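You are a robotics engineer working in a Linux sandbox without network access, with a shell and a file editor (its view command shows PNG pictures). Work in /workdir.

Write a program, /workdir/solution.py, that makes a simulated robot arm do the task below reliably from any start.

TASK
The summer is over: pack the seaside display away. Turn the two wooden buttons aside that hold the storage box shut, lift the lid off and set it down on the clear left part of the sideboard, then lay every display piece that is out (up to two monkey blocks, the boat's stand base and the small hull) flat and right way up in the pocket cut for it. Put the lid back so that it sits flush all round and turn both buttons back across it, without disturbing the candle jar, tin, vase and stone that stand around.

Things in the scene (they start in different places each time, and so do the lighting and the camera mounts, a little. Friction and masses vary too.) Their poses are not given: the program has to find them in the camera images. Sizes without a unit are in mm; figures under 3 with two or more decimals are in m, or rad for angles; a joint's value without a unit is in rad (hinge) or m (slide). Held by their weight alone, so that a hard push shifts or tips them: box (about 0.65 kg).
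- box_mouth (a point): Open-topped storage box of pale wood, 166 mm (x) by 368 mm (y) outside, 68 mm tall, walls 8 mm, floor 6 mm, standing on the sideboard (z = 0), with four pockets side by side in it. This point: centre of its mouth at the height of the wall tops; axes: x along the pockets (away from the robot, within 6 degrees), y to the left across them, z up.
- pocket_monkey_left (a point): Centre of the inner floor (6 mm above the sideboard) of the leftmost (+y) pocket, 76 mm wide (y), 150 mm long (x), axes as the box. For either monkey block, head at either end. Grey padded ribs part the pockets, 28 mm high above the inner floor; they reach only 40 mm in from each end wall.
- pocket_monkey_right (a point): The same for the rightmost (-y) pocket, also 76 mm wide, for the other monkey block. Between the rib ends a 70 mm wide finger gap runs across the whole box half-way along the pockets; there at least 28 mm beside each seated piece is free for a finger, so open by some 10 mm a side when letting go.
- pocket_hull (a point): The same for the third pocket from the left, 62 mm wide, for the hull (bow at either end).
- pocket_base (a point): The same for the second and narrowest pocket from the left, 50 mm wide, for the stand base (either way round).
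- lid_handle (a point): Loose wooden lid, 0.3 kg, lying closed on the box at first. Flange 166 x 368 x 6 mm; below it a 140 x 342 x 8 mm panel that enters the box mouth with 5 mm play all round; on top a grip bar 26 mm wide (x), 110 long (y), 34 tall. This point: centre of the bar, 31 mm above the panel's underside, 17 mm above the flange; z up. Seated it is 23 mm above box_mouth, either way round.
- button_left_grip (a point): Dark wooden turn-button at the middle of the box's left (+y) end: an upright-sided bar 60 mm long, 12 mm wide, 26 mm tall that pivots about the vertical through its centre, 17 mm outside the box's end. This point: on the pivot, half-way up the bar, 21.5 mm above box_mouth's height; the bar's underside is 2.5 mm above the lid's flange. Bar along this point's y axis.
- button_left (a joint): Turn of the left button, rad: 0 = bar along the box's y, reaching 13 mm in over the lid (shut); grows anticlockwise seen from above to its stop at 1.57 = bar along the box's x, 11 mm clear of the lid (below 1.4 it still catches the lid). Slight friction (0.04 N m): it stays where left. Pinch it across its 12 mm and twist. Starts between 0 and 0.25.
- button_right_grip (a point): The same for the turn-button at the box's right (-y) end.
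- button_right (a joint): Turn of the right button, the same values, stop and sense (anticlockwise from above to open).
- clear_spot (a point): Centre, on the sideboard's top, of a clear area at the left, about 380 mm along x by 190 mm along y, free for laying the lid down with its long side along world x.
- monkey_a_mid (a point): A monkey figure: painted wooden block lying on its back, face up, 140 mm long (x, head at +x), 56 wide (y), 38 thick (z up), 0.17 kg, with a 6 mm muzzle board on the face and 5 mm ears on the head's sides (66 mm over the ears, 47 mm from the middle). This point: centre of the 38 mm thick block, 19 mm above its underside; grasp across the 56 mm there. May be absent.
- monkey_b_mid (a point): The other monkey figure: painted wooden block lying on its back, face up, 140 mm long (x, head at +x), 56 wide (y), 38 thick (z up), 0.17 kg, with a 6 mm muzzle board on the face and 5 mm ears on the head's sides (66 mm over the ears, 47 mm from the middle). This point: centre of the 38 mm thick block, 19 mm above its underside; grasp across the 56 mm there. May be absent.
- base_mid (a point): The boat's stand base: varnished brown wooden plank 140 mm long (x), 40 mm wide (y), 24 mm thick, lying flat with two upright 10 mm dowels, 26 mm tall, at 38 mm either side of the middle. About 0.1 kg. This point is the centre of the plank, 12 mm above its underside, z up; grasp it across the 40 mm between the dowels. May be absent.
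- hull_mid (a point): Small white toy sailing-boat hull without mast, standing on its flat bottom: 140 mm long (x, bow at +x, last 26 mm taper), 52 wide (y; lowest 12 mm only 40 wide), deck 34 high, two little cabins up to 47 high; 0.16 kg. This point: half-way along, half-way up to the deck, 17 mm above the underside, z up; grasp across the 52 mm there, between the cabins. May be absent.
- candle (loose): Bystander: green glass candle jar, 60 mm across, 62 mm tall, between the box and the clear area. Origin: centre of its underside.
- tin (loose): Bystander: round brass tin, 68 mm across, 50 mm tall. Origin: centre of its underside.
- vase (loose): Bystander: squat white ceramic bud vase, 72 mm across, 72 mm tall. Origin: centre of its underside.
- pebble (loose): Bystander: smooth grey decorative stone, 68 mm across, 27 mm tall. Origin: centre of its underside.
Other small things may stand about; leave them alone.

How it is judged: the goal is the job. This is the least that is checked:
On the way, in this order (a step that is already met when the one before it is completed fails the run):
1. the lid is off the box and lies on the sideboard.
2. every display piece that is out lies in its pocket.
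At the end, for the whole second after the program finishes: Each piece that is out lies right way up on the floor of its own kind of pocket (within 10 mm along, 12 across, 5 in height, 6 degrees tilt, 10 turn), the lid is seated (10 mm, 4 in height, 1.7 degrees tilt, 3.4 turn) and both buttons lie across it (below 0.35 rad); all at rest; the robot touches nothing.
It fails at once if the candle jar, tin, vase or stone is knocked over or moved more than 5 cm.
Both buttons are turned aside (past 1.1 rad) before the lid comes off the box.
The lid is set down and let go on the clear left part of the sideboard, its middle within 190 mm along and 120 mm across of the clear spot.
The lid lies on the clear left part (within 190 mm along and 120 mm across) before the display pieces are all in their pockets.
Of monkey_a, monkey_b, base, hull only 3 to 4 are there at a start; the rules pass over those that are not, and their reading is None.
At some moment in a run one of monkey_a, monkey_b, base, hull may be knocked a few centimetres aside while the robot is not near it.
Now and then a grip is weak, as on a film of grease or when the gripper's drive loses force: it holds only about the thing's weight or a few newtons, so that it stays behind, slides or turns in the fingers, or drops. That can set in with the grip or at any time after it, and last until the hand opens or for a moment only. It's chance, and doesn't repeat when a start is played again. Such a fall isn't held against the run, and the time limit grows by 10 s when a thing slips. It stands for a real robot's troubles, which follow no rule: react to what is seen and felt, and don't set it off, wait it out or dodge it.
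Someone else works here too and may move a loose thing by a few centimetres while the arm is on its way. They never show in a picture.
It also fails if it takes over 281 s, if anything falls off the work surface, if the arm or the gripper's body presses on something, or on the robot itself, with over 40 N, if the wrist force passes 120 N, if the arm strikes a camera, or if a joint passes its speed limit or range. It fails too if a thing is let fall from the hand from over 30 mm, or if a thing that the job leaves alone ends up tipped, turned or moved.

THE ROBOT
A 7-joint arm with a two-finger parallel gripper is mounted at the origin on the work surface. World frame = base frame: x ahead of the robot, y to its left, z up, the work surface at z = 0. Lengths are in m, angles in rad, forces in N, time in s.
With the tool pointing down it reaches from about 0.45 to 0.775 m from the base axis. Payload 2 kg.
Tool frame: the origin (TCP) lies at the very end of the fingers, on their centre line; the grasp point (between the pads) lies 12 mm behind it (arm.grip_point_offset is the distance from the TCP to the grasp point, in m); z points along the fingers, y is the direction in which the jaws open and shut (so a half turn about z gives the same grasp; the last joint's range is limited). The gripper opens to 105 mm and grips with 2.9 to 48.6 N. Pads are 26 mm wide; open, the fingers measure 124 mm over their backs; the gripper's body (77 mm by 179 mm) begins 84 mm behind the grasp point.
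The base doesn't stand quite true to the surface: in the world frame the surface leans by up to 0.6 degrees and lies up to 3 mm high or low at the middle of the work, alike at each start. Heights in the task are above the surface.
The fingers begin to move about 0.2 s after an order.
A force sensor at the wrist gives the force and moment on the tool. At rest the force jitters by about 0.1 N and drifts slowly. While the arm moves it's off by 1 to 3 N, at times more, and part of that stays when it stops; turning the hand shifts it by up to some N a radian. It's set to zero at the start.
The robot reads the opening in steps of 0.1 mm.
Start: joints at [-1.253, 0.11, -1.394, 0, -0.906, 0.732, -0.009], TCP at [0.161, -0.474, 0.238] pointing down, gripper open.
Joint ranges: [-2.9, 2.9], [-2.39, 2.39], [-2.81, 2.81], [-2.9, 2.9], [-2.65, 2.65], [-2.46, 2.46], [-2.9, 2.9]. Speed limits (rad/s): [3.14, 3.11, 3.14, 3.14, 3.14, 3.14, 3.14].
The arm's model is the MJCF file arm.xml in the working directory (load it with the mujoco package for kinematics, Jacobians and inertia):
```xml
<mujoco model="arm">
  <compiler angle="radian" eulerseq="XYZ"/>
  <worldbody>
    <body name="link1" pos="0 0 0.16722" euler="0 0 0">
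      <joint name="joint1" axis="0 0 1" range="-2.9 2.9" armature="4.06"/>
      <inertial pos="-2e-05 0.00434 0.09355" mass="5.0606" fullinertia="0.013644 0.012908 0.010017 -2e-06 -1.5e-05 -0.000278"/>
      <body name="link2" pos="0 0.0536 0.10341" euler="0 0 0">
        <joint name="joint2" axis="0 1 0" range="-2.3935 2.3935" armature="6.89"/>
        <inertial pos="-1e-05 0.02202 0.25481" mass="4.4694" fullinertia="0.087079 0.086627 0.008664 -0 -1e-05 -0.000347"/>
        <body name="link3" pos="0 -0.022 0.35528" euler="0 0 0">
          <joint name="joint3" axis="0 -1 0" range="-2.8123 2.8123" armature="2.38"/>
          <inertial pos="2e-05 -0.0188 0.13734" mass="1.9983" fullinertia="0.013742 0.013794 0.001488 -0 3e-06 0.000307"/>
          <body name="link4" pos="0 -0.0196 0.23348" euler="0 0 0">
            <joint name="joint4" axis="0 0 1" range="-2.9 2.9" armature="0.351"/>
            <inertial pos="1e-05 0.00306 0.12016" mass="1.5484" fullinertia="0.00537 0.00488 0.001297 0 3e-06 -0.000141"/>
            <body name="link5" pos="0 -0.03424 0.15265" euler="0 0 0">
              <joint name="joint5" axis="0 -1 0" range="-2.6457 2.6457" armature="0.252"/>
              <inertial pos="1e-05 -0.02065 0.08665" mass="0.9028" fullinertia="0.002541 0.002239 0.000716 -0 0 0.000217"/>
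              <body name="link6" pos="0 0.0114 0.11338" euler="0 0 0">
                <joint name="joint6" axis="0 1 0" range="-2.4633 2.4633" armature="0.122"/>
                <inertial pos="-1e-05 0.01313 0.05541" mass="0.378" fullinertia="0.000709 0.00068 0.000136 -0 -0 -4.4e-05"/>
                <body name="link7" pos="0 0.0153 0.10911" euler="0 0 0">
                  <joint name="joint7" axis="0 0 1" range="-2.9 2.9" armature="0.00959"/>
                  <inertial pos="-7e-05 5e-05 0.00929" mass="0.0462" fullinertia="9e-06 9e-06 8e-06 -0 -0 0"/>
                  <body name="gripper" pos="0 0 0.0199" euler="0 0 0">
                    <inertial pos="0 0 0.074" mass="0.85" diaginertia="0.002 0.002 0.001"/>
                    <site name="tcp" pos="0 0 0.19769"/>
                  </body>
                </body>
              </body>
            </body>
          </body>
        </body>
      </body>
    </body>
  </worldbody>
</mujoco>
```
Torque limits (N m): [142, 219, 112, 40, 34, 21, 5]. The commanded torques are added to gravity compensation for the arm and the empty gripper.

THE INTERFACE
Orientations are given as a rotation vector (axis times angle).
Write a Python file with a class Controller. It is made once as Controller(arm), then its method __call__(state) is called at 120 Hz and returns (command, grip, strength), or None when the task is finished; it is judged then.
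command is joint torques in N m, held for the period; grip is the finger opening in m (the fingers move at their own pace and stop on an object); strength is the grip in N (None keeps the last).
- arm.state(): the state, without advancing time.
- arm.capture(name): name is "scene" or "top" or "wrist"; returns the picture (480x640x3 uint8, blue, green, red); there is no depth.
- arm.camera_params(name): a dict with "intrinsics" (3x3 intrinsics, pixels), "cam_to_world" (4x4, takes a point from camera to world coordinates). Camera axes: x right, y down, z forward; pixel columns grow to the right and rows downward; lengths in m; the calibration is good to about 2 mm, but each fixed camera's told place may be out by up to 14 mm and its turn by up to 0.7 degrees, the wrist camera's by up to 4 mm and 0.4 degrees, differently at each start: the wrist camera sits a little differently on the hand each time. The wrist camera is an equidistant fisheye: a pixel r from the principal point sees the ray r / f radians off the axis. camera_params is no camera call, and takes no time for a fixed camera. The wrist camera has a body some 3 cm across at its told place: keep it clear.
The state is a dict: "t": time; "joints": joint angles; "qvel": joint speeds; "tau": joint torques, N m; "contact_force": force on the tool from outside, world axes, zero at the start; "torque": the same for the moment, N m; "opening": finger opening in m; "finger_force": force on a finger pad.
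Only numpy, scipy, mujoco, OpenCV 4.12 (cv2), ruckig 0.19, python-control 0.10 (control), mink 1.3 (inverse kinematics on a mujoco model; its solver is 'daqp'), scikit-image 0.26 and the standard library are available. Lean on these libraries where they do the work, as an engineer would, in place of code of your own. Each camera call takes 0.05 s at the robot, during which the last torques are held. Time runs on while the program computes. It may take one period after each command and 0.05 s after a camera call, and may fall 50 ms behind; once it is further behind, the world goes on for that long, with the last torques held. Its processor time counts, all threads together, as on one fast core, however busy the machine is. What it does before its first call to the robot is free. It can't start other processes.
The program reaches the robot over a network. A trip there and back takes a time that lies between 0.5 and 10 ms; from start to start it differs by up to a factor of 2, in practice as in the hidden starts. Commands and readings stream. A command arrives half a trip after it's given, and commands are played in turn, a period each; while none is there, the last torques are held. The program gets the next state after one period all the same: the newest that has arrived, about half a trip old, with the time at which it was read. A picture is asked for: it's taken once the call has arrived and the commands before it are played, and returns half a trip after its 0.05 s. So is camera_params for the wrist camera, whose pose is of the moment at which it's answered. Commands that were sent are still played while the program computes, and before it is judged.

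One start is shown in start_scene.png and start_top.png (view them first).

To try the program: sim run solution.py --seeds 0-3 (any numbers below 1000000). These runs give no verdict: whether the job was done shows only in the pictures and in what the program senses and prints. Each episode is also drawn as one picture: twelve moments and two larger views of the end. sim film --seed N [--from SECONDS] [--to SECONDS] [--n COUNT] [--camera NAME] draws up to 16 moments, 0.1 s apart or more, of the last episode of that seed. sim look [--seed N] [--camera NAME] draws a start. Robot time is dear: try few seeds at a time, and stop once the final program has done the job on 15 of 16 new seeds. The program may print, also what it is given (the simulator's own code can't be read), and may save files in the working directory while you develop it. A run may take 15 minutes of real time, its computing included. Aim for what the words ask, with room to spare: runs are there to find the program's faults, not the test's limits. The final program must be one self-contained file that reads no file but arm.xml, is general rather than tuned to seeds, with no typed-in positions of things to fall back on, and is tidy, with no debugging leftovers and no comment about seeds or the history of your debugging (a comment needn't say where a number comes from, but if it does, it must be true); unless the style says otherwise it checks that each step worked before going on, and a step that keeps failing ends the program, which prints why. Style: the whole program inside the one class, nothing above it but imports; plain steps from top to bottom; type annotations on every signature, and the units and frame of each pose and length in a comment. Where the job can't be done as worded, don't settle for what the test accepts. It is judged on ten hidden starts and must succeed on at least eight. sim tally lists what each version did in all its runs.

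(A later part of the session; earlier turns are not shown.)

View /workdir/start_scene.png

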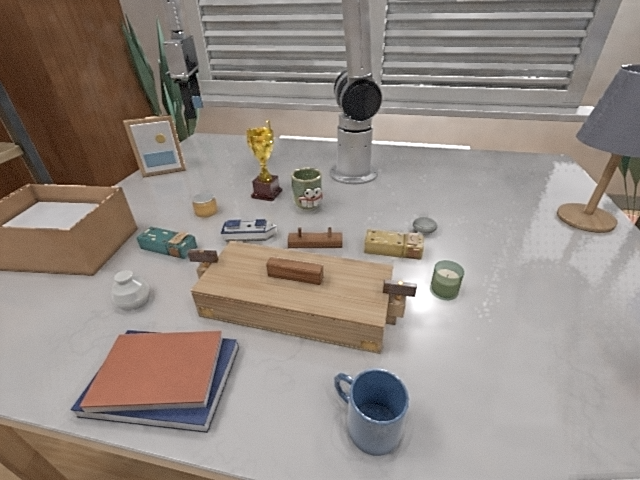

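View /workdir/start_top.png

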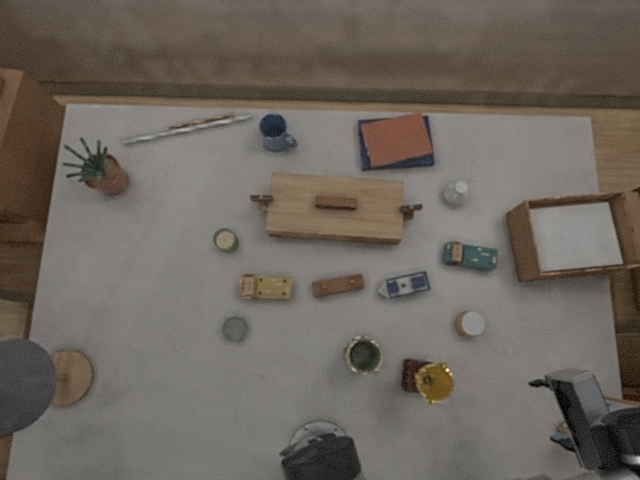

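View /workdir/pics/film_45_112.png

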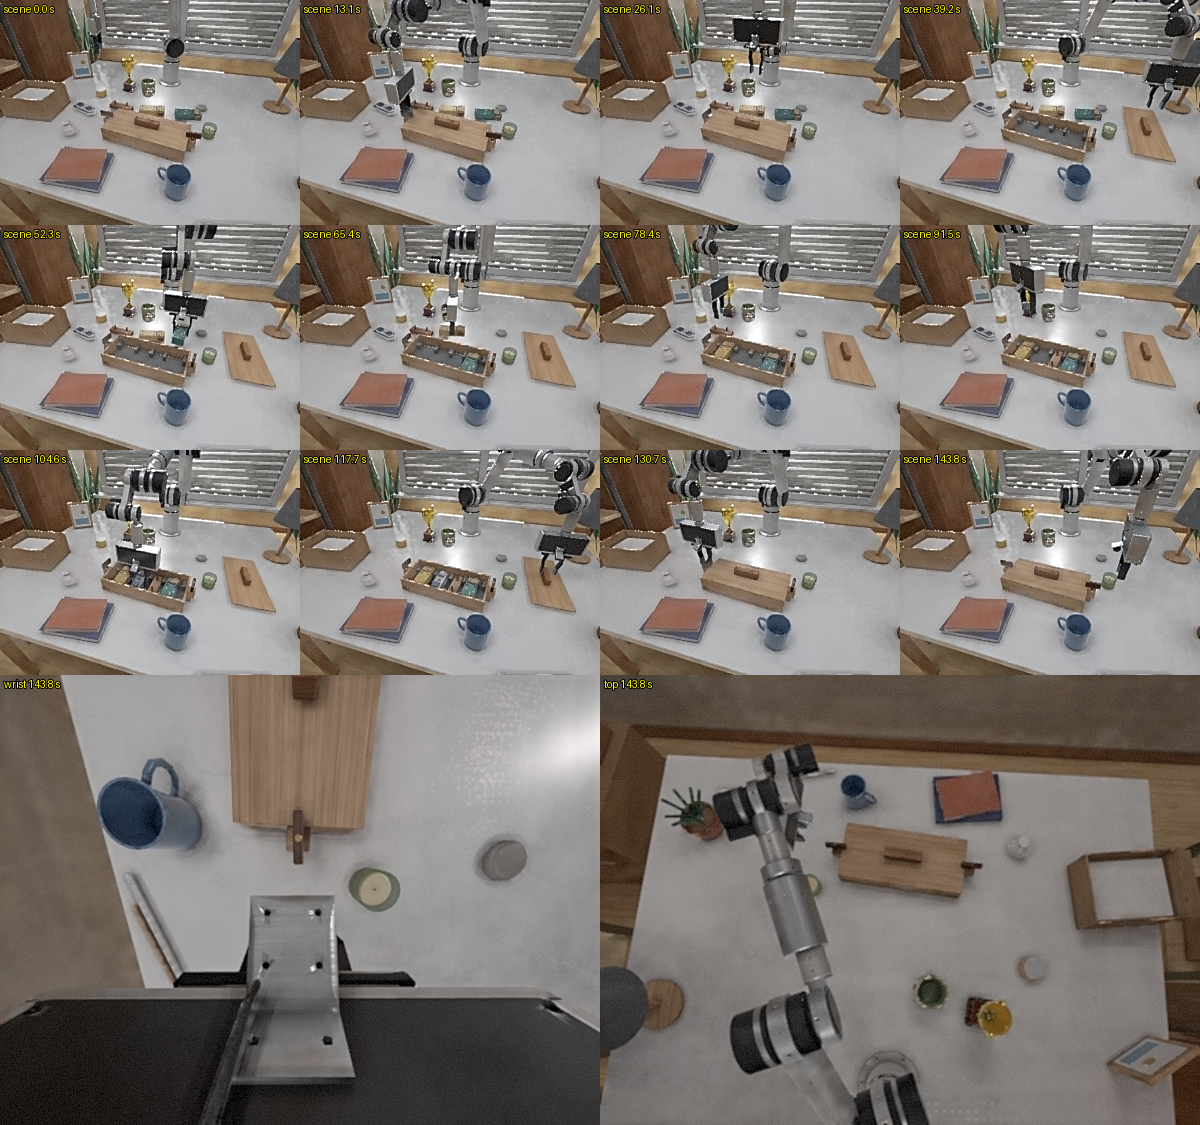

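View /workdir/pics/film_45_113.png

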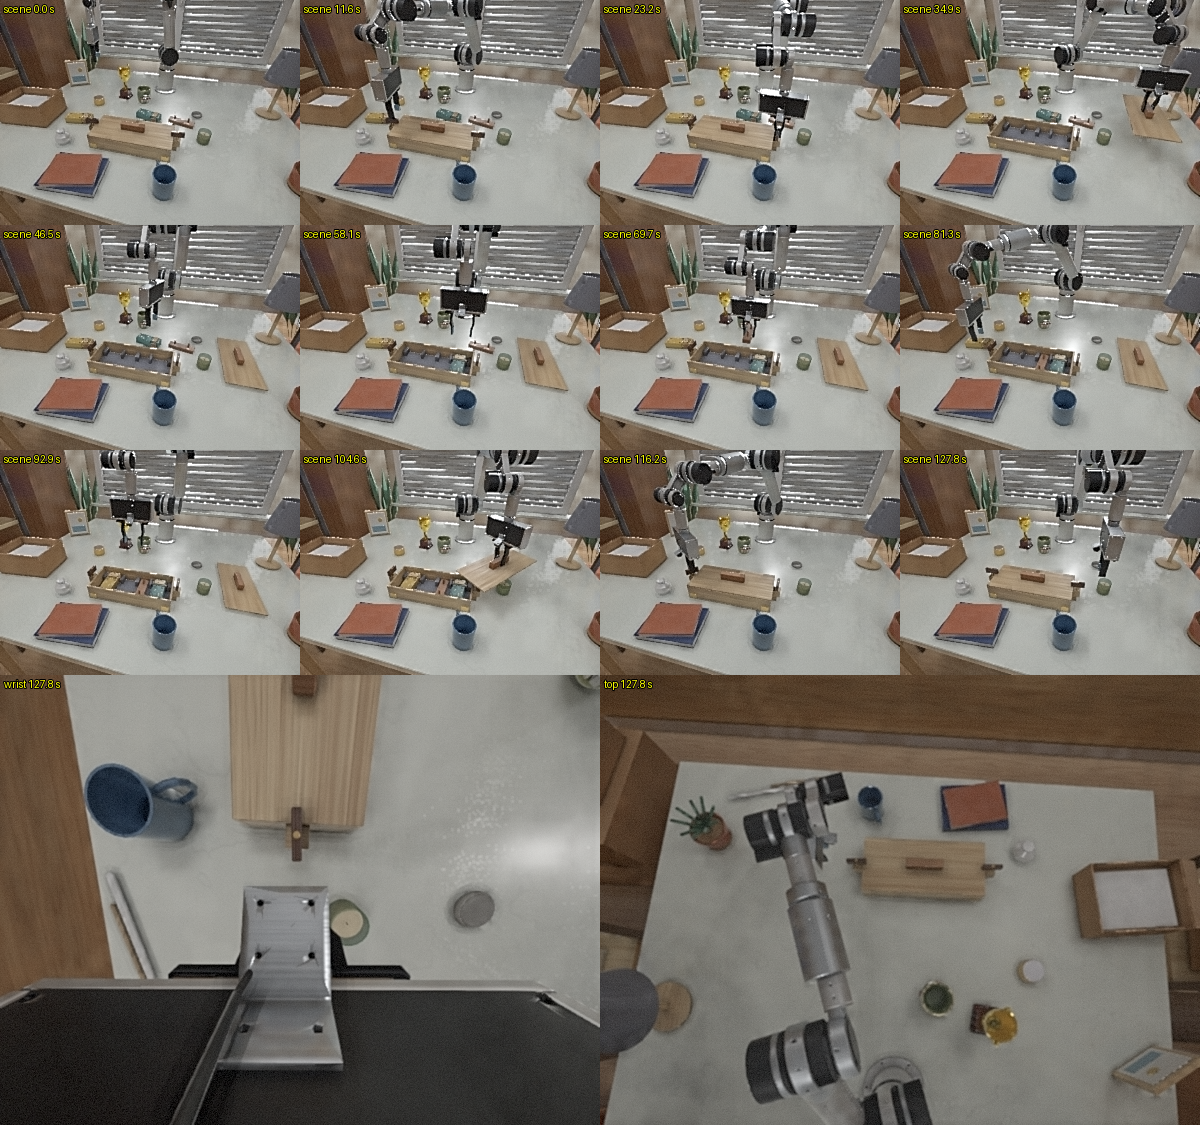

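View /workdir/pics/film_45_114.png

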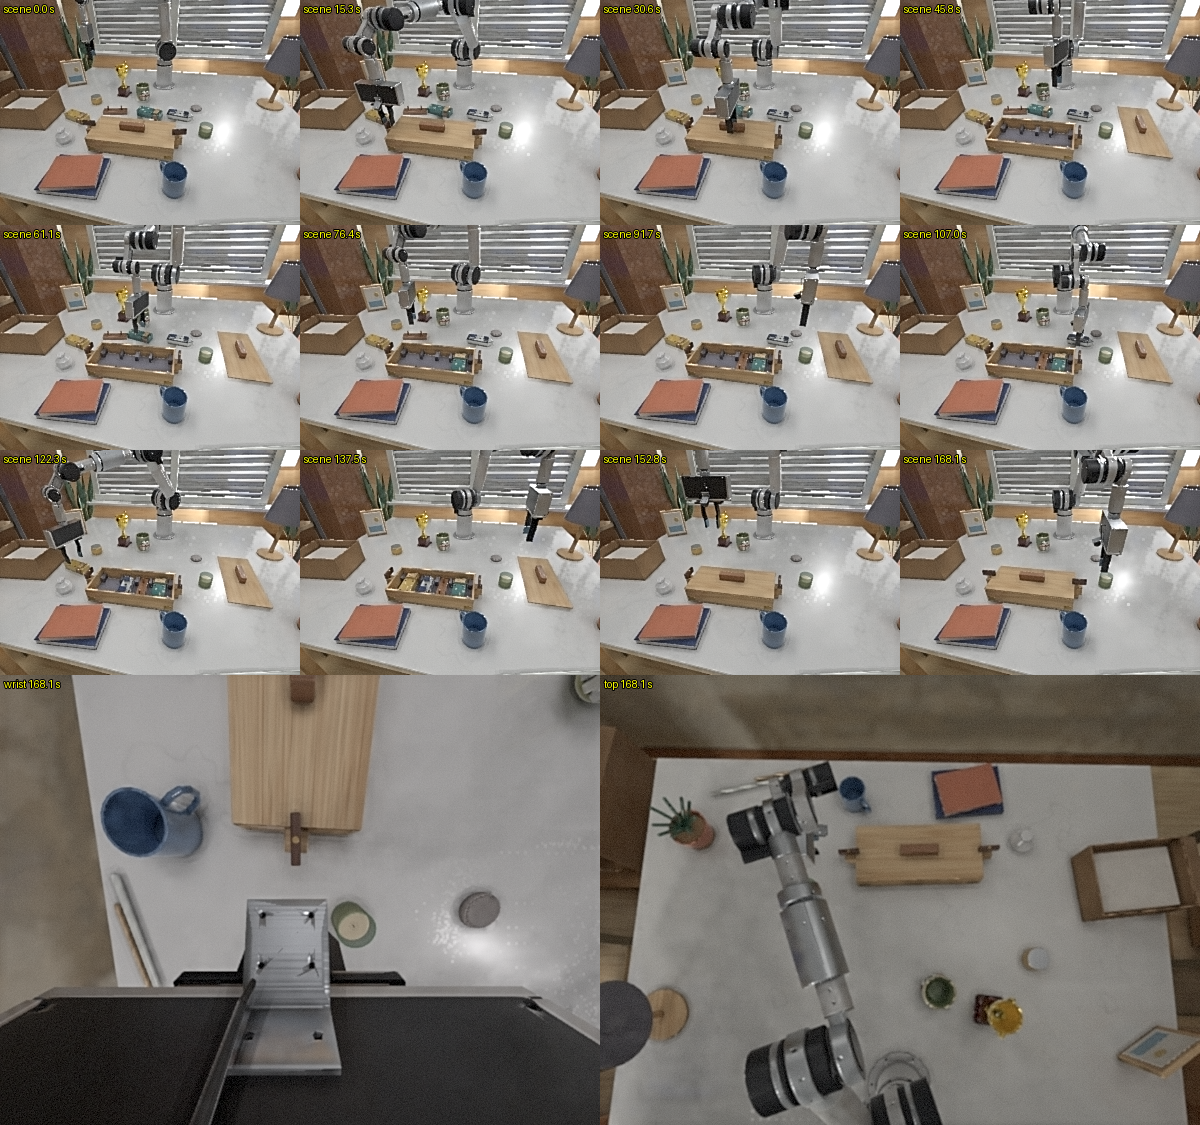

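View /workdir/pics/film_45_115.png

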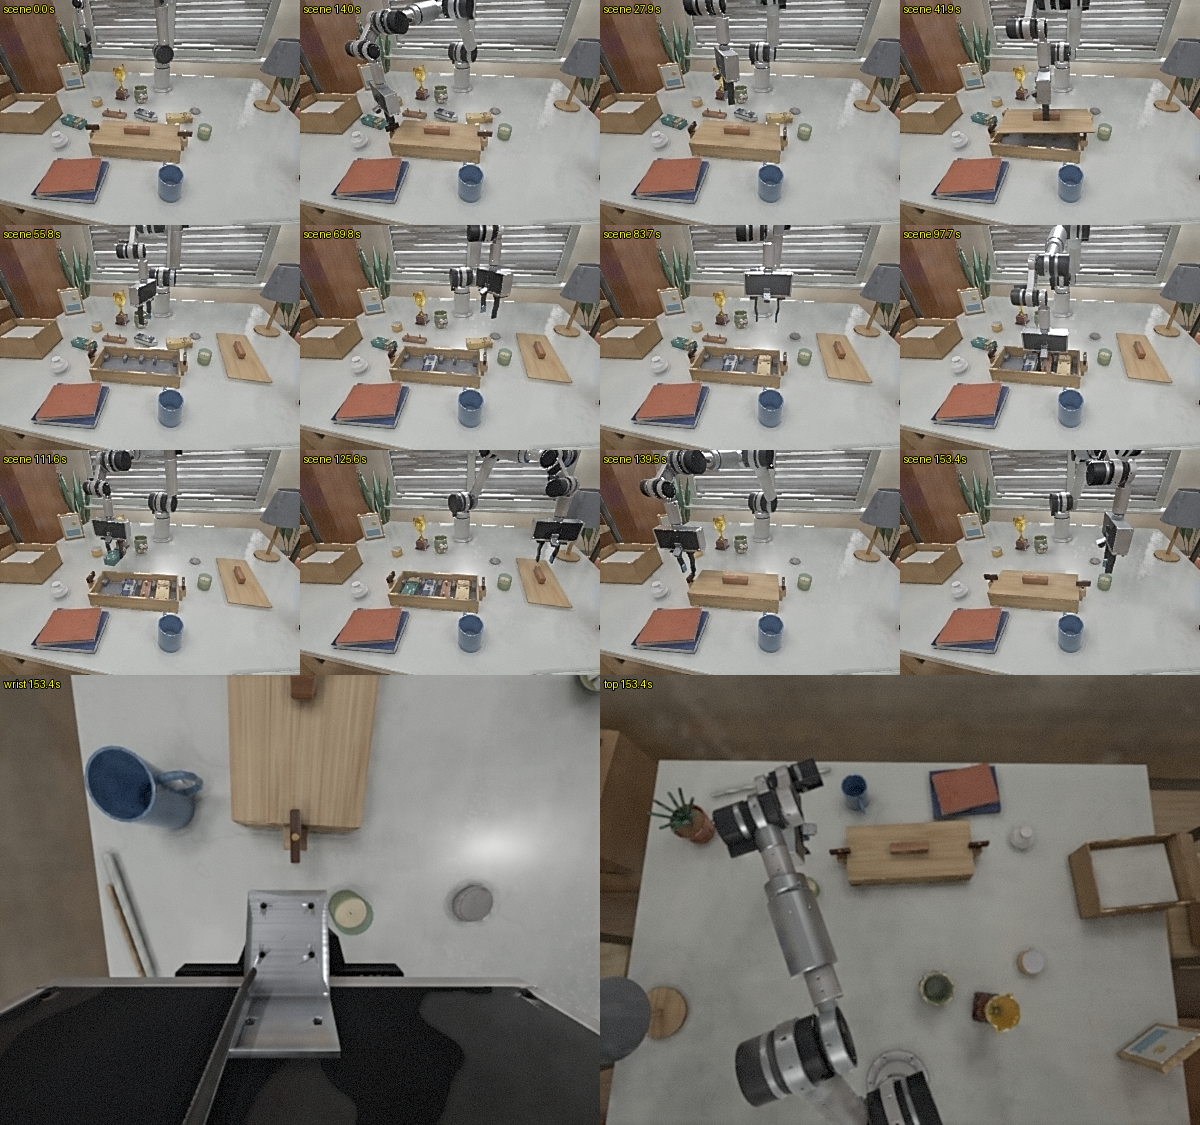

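```bash
cd /workdir && sim run solution.py --seeds 116-119; sim tally | tail -1
```

```text
seed 116: ran (145.67 s, 2.89 s of it while the program computed)
  peaks (forces smoothed over 0.04 s; joint_speed as a share of its limit): {'wrist_N': 9.9, 'joint_speed': 0.6}; upsets: ['base knocked at 47.2 s']
  printed:
    Packed away and buttoned shut after 144 s.
seed 117: ran (144.06 s, 3.04 s of it while the program computed)
  peaks (forces smoothed over 0.04 s; joint_speed as a share of its limit): {'wrist_N': 8.39, 'joint_speed': 0.57}; upsets: ['monkey_a was moved 29 mm at 6.3 s', 'monkey_a knocked at 57.7 s']
  printed:
    Packed away and buttoned shut after 143 s.
seed 118: ran (128.42 s, 2.66 s of it while the program computed)
  peaks (forces smoothed over 0.04 s; joint_speed as a share of its limit): {'wrist_N': 7.63, 'joint_speed': 0.62}; upsets: ['monkey_a was moved 15 mm at 11.8 s', 'base knocked at 23.5 s']
  printed:
    Packed away and buttoned shut after 127 s.
seed 119: ran (128.89 s, 2.94 s of it while the program computed)
  peaks (forces smoothed over 0.04 s; joint_speed as a share of its limit): {'wrist_N': 7.24, 'joint_speed': 0.58}; upsets: ['monkey_b knocked at 39.0 s', 'monkey_a was moved 27 mm at 77.0 s']
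  printed:
    Packed away and buttoned shut after 128 s.
seed 116 drawn, picture: /workdir/pics/film_49_116.png
seed 117 drawn, picture: /workdir/pics/film_49_117.png
seed 118 drawn, picture: /workdir/pics/film_49_118.png
seed 119 drawn, picture: /workdir/pics/film_49_119.png
4 run
version 16, solution.py as it stands: 9 runs, on seeds 110,112-119; peak wrist force 10 N, highest fall 0 mm, largest shift of a thing to be left alone 0 mm
```

View /workdir/pics/film_49_116.png

View /workdir/pics/film_49_117.png

View /workdir/pics/film_49_118.png

View /workdir/pics/film_49_119.png

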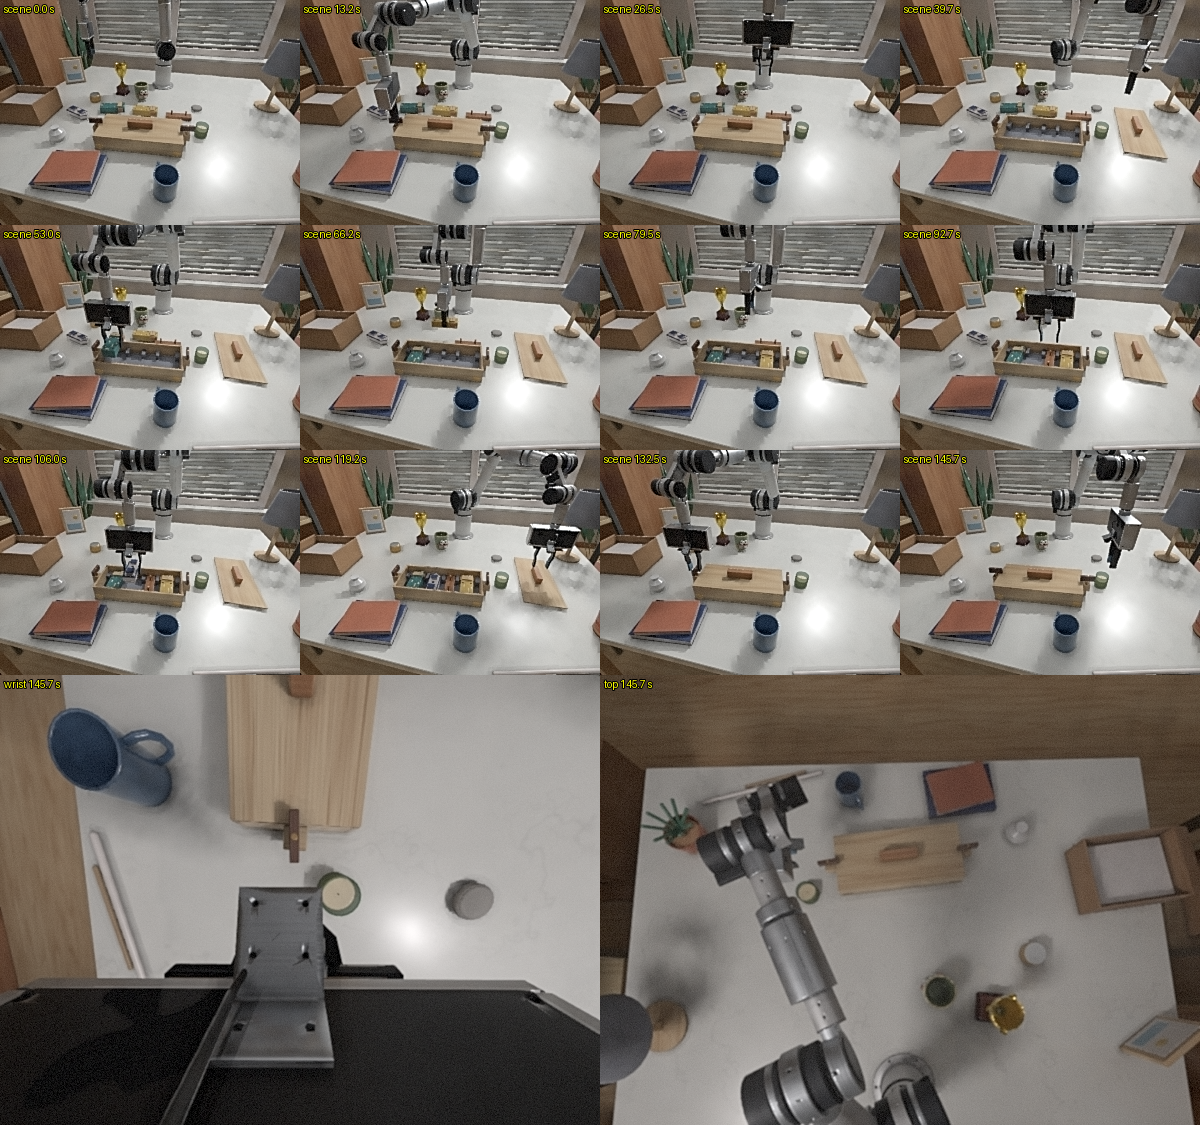

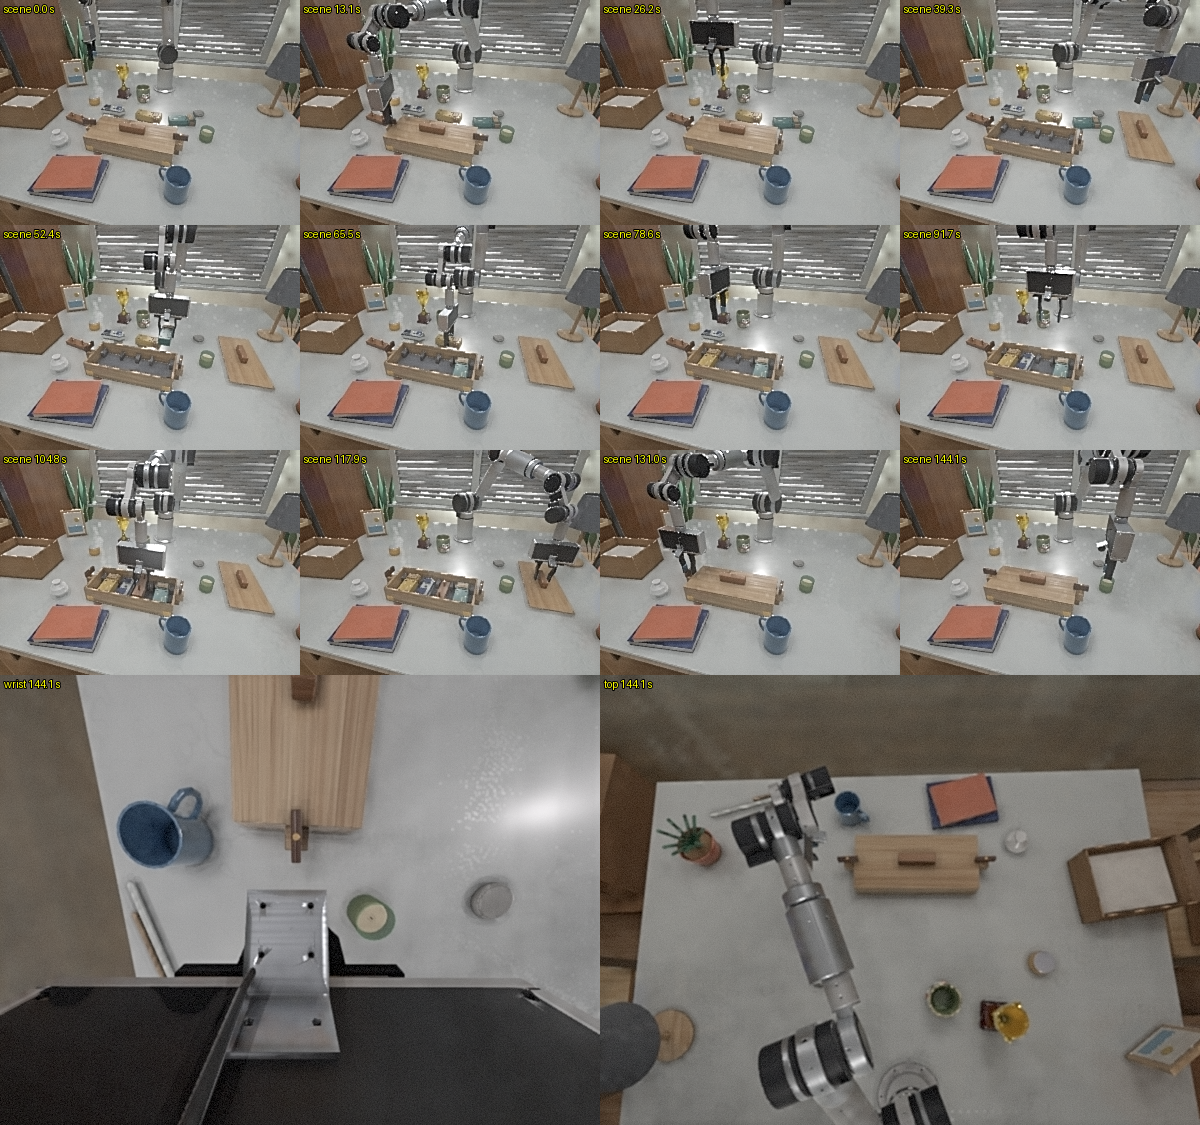

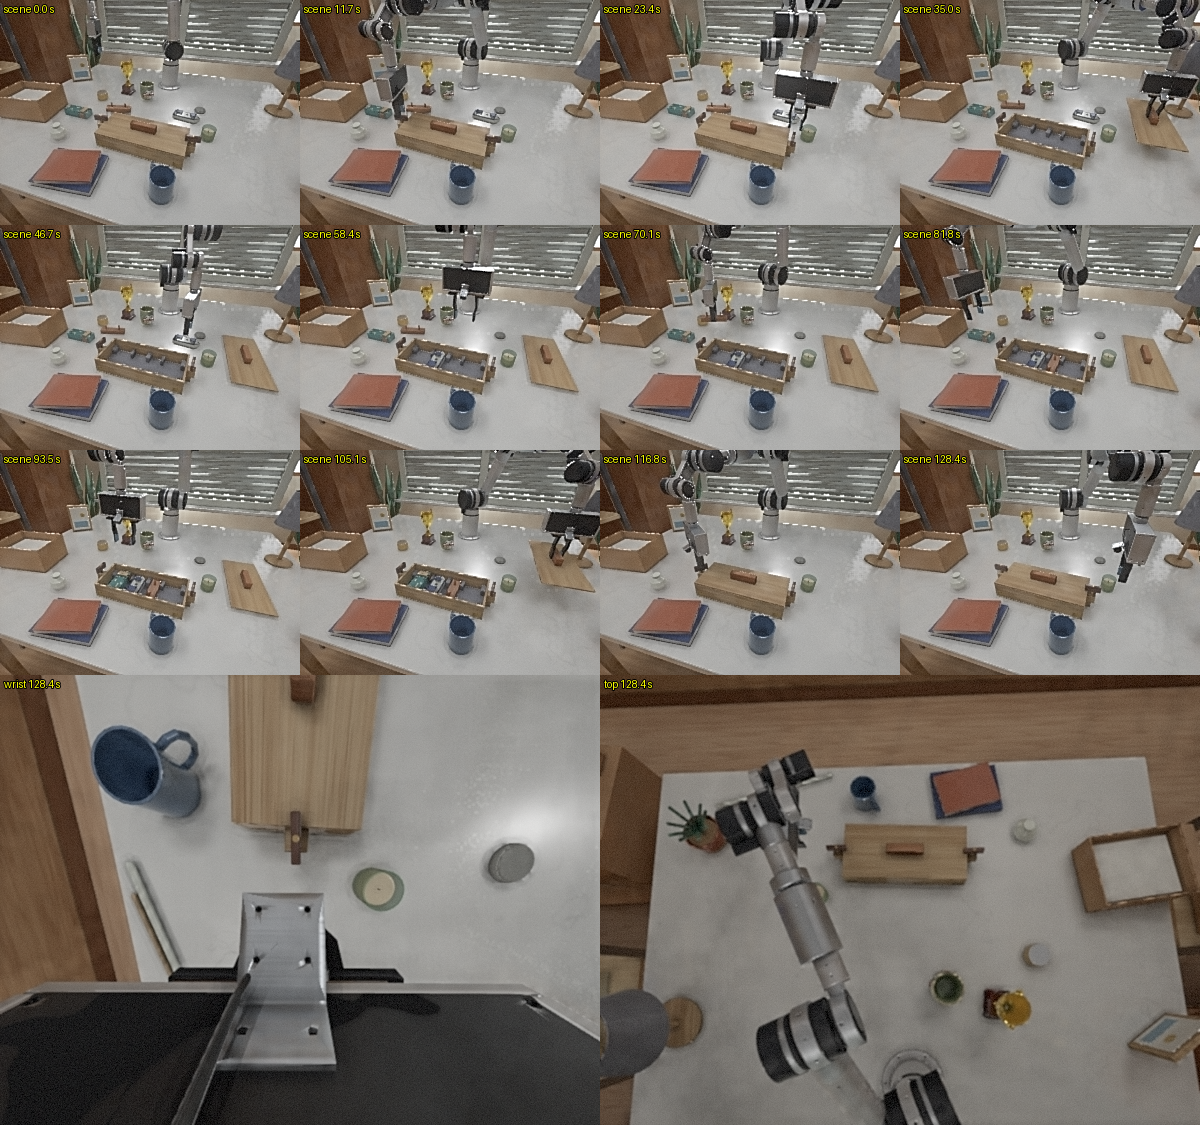

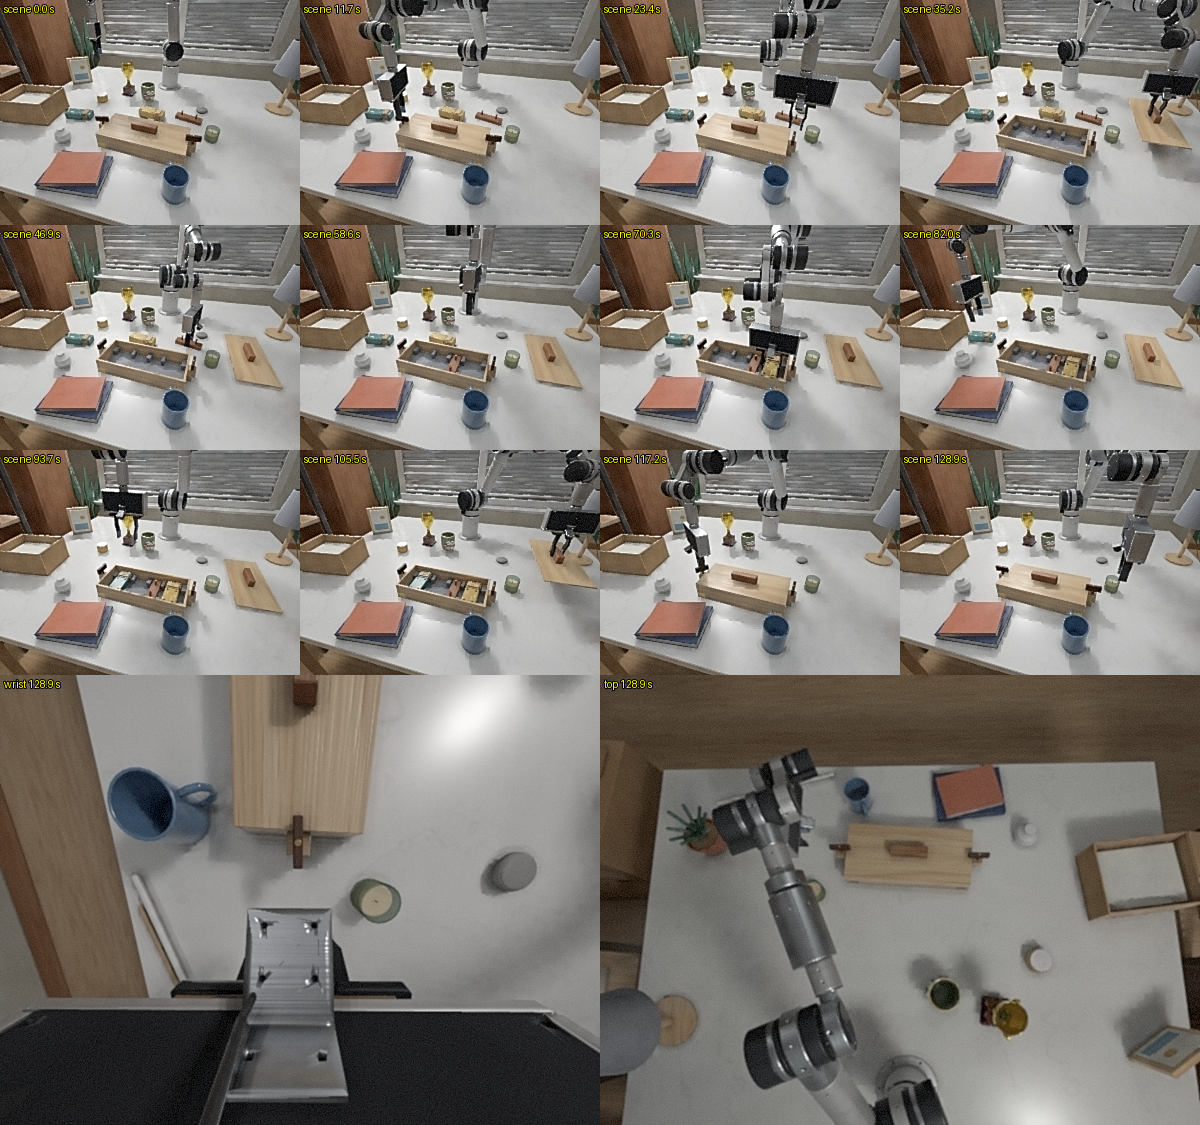

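```bash
cd /workdir && sim run solution.py --seeds 120-123; sim tally | tail -1
```

```text
seed 120: ran (126.87 s, 2.62 s of it while the program computed)
  peaks (forces smoothed over 0.04 s; joint_speed as a share of its limit): {'wrist_N': 9.18, 'joint_speed': 0.58}
  printed:
    Packed away and buttoned shut after 126 s.
seed 121: ran (156.07 s, 3.88 s of it while the program computed)
  peaks (forces smoothed over 0.04 s; joint_speed as a share of its limit): {'wrist_N': 8.22, 'joint_speed': 0.61}; upsets: ['monkey_a was moved 15 mm at 46.7 s', 'monkey_b knocked at 58.5 s']
  printed:
    Packed away and buttoned shut after 155 s.
seed 122: ran (136.6 s, 3.05 s of it while the program computed)
  peaks (forces smoothed over 0.04 s; joint_speed as a share of its limit): {'wrist_N': 8.95, 'joint_speed': 0.57}; upsets: ['monkey_b was moved 25 mm at 11.1 s', 'hull knocked at 37.7 s']
  printed:
    Packed away and buttoned shut after 135 s.
seed 123: ran (127.97 s, 3.09 s of it while the program computed)
  peaks (forces smoothed over 0.04 s; joint_speed as a share of its limit): {'wrist_N': 8.28, 'joint_speed': 0.57}; upsets: ['monkey_a was moved 18 mm at 6.2 s', 'hull knocked at 55.5 s']
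  printed:
    Packed away and buttoned shut after 127 s.
seed 120 drawn, picture: /workdir/pics/film_53_120.png
seed 121 drawn, picture: /workdir/pics/film_53_121.png
seed 122 drawn, picture: /workdir/pics/film_53_122.png
seed 123 drawn, picture: /workdir/pics/film_53_123.png
4 run
version 16, solution.py as it stands: 13 runs, on seeds 110,112-123; peak wrist force 10 N, highest fall 0 mm, largest shift of a thing to be left alone 0 mm
```

View /workdir/pics/film_53_120.png

View /workdir/pics/film_53_121.png

View /workdir/pics/film_53_122.png

View /workdir/pics/film_53_123.png

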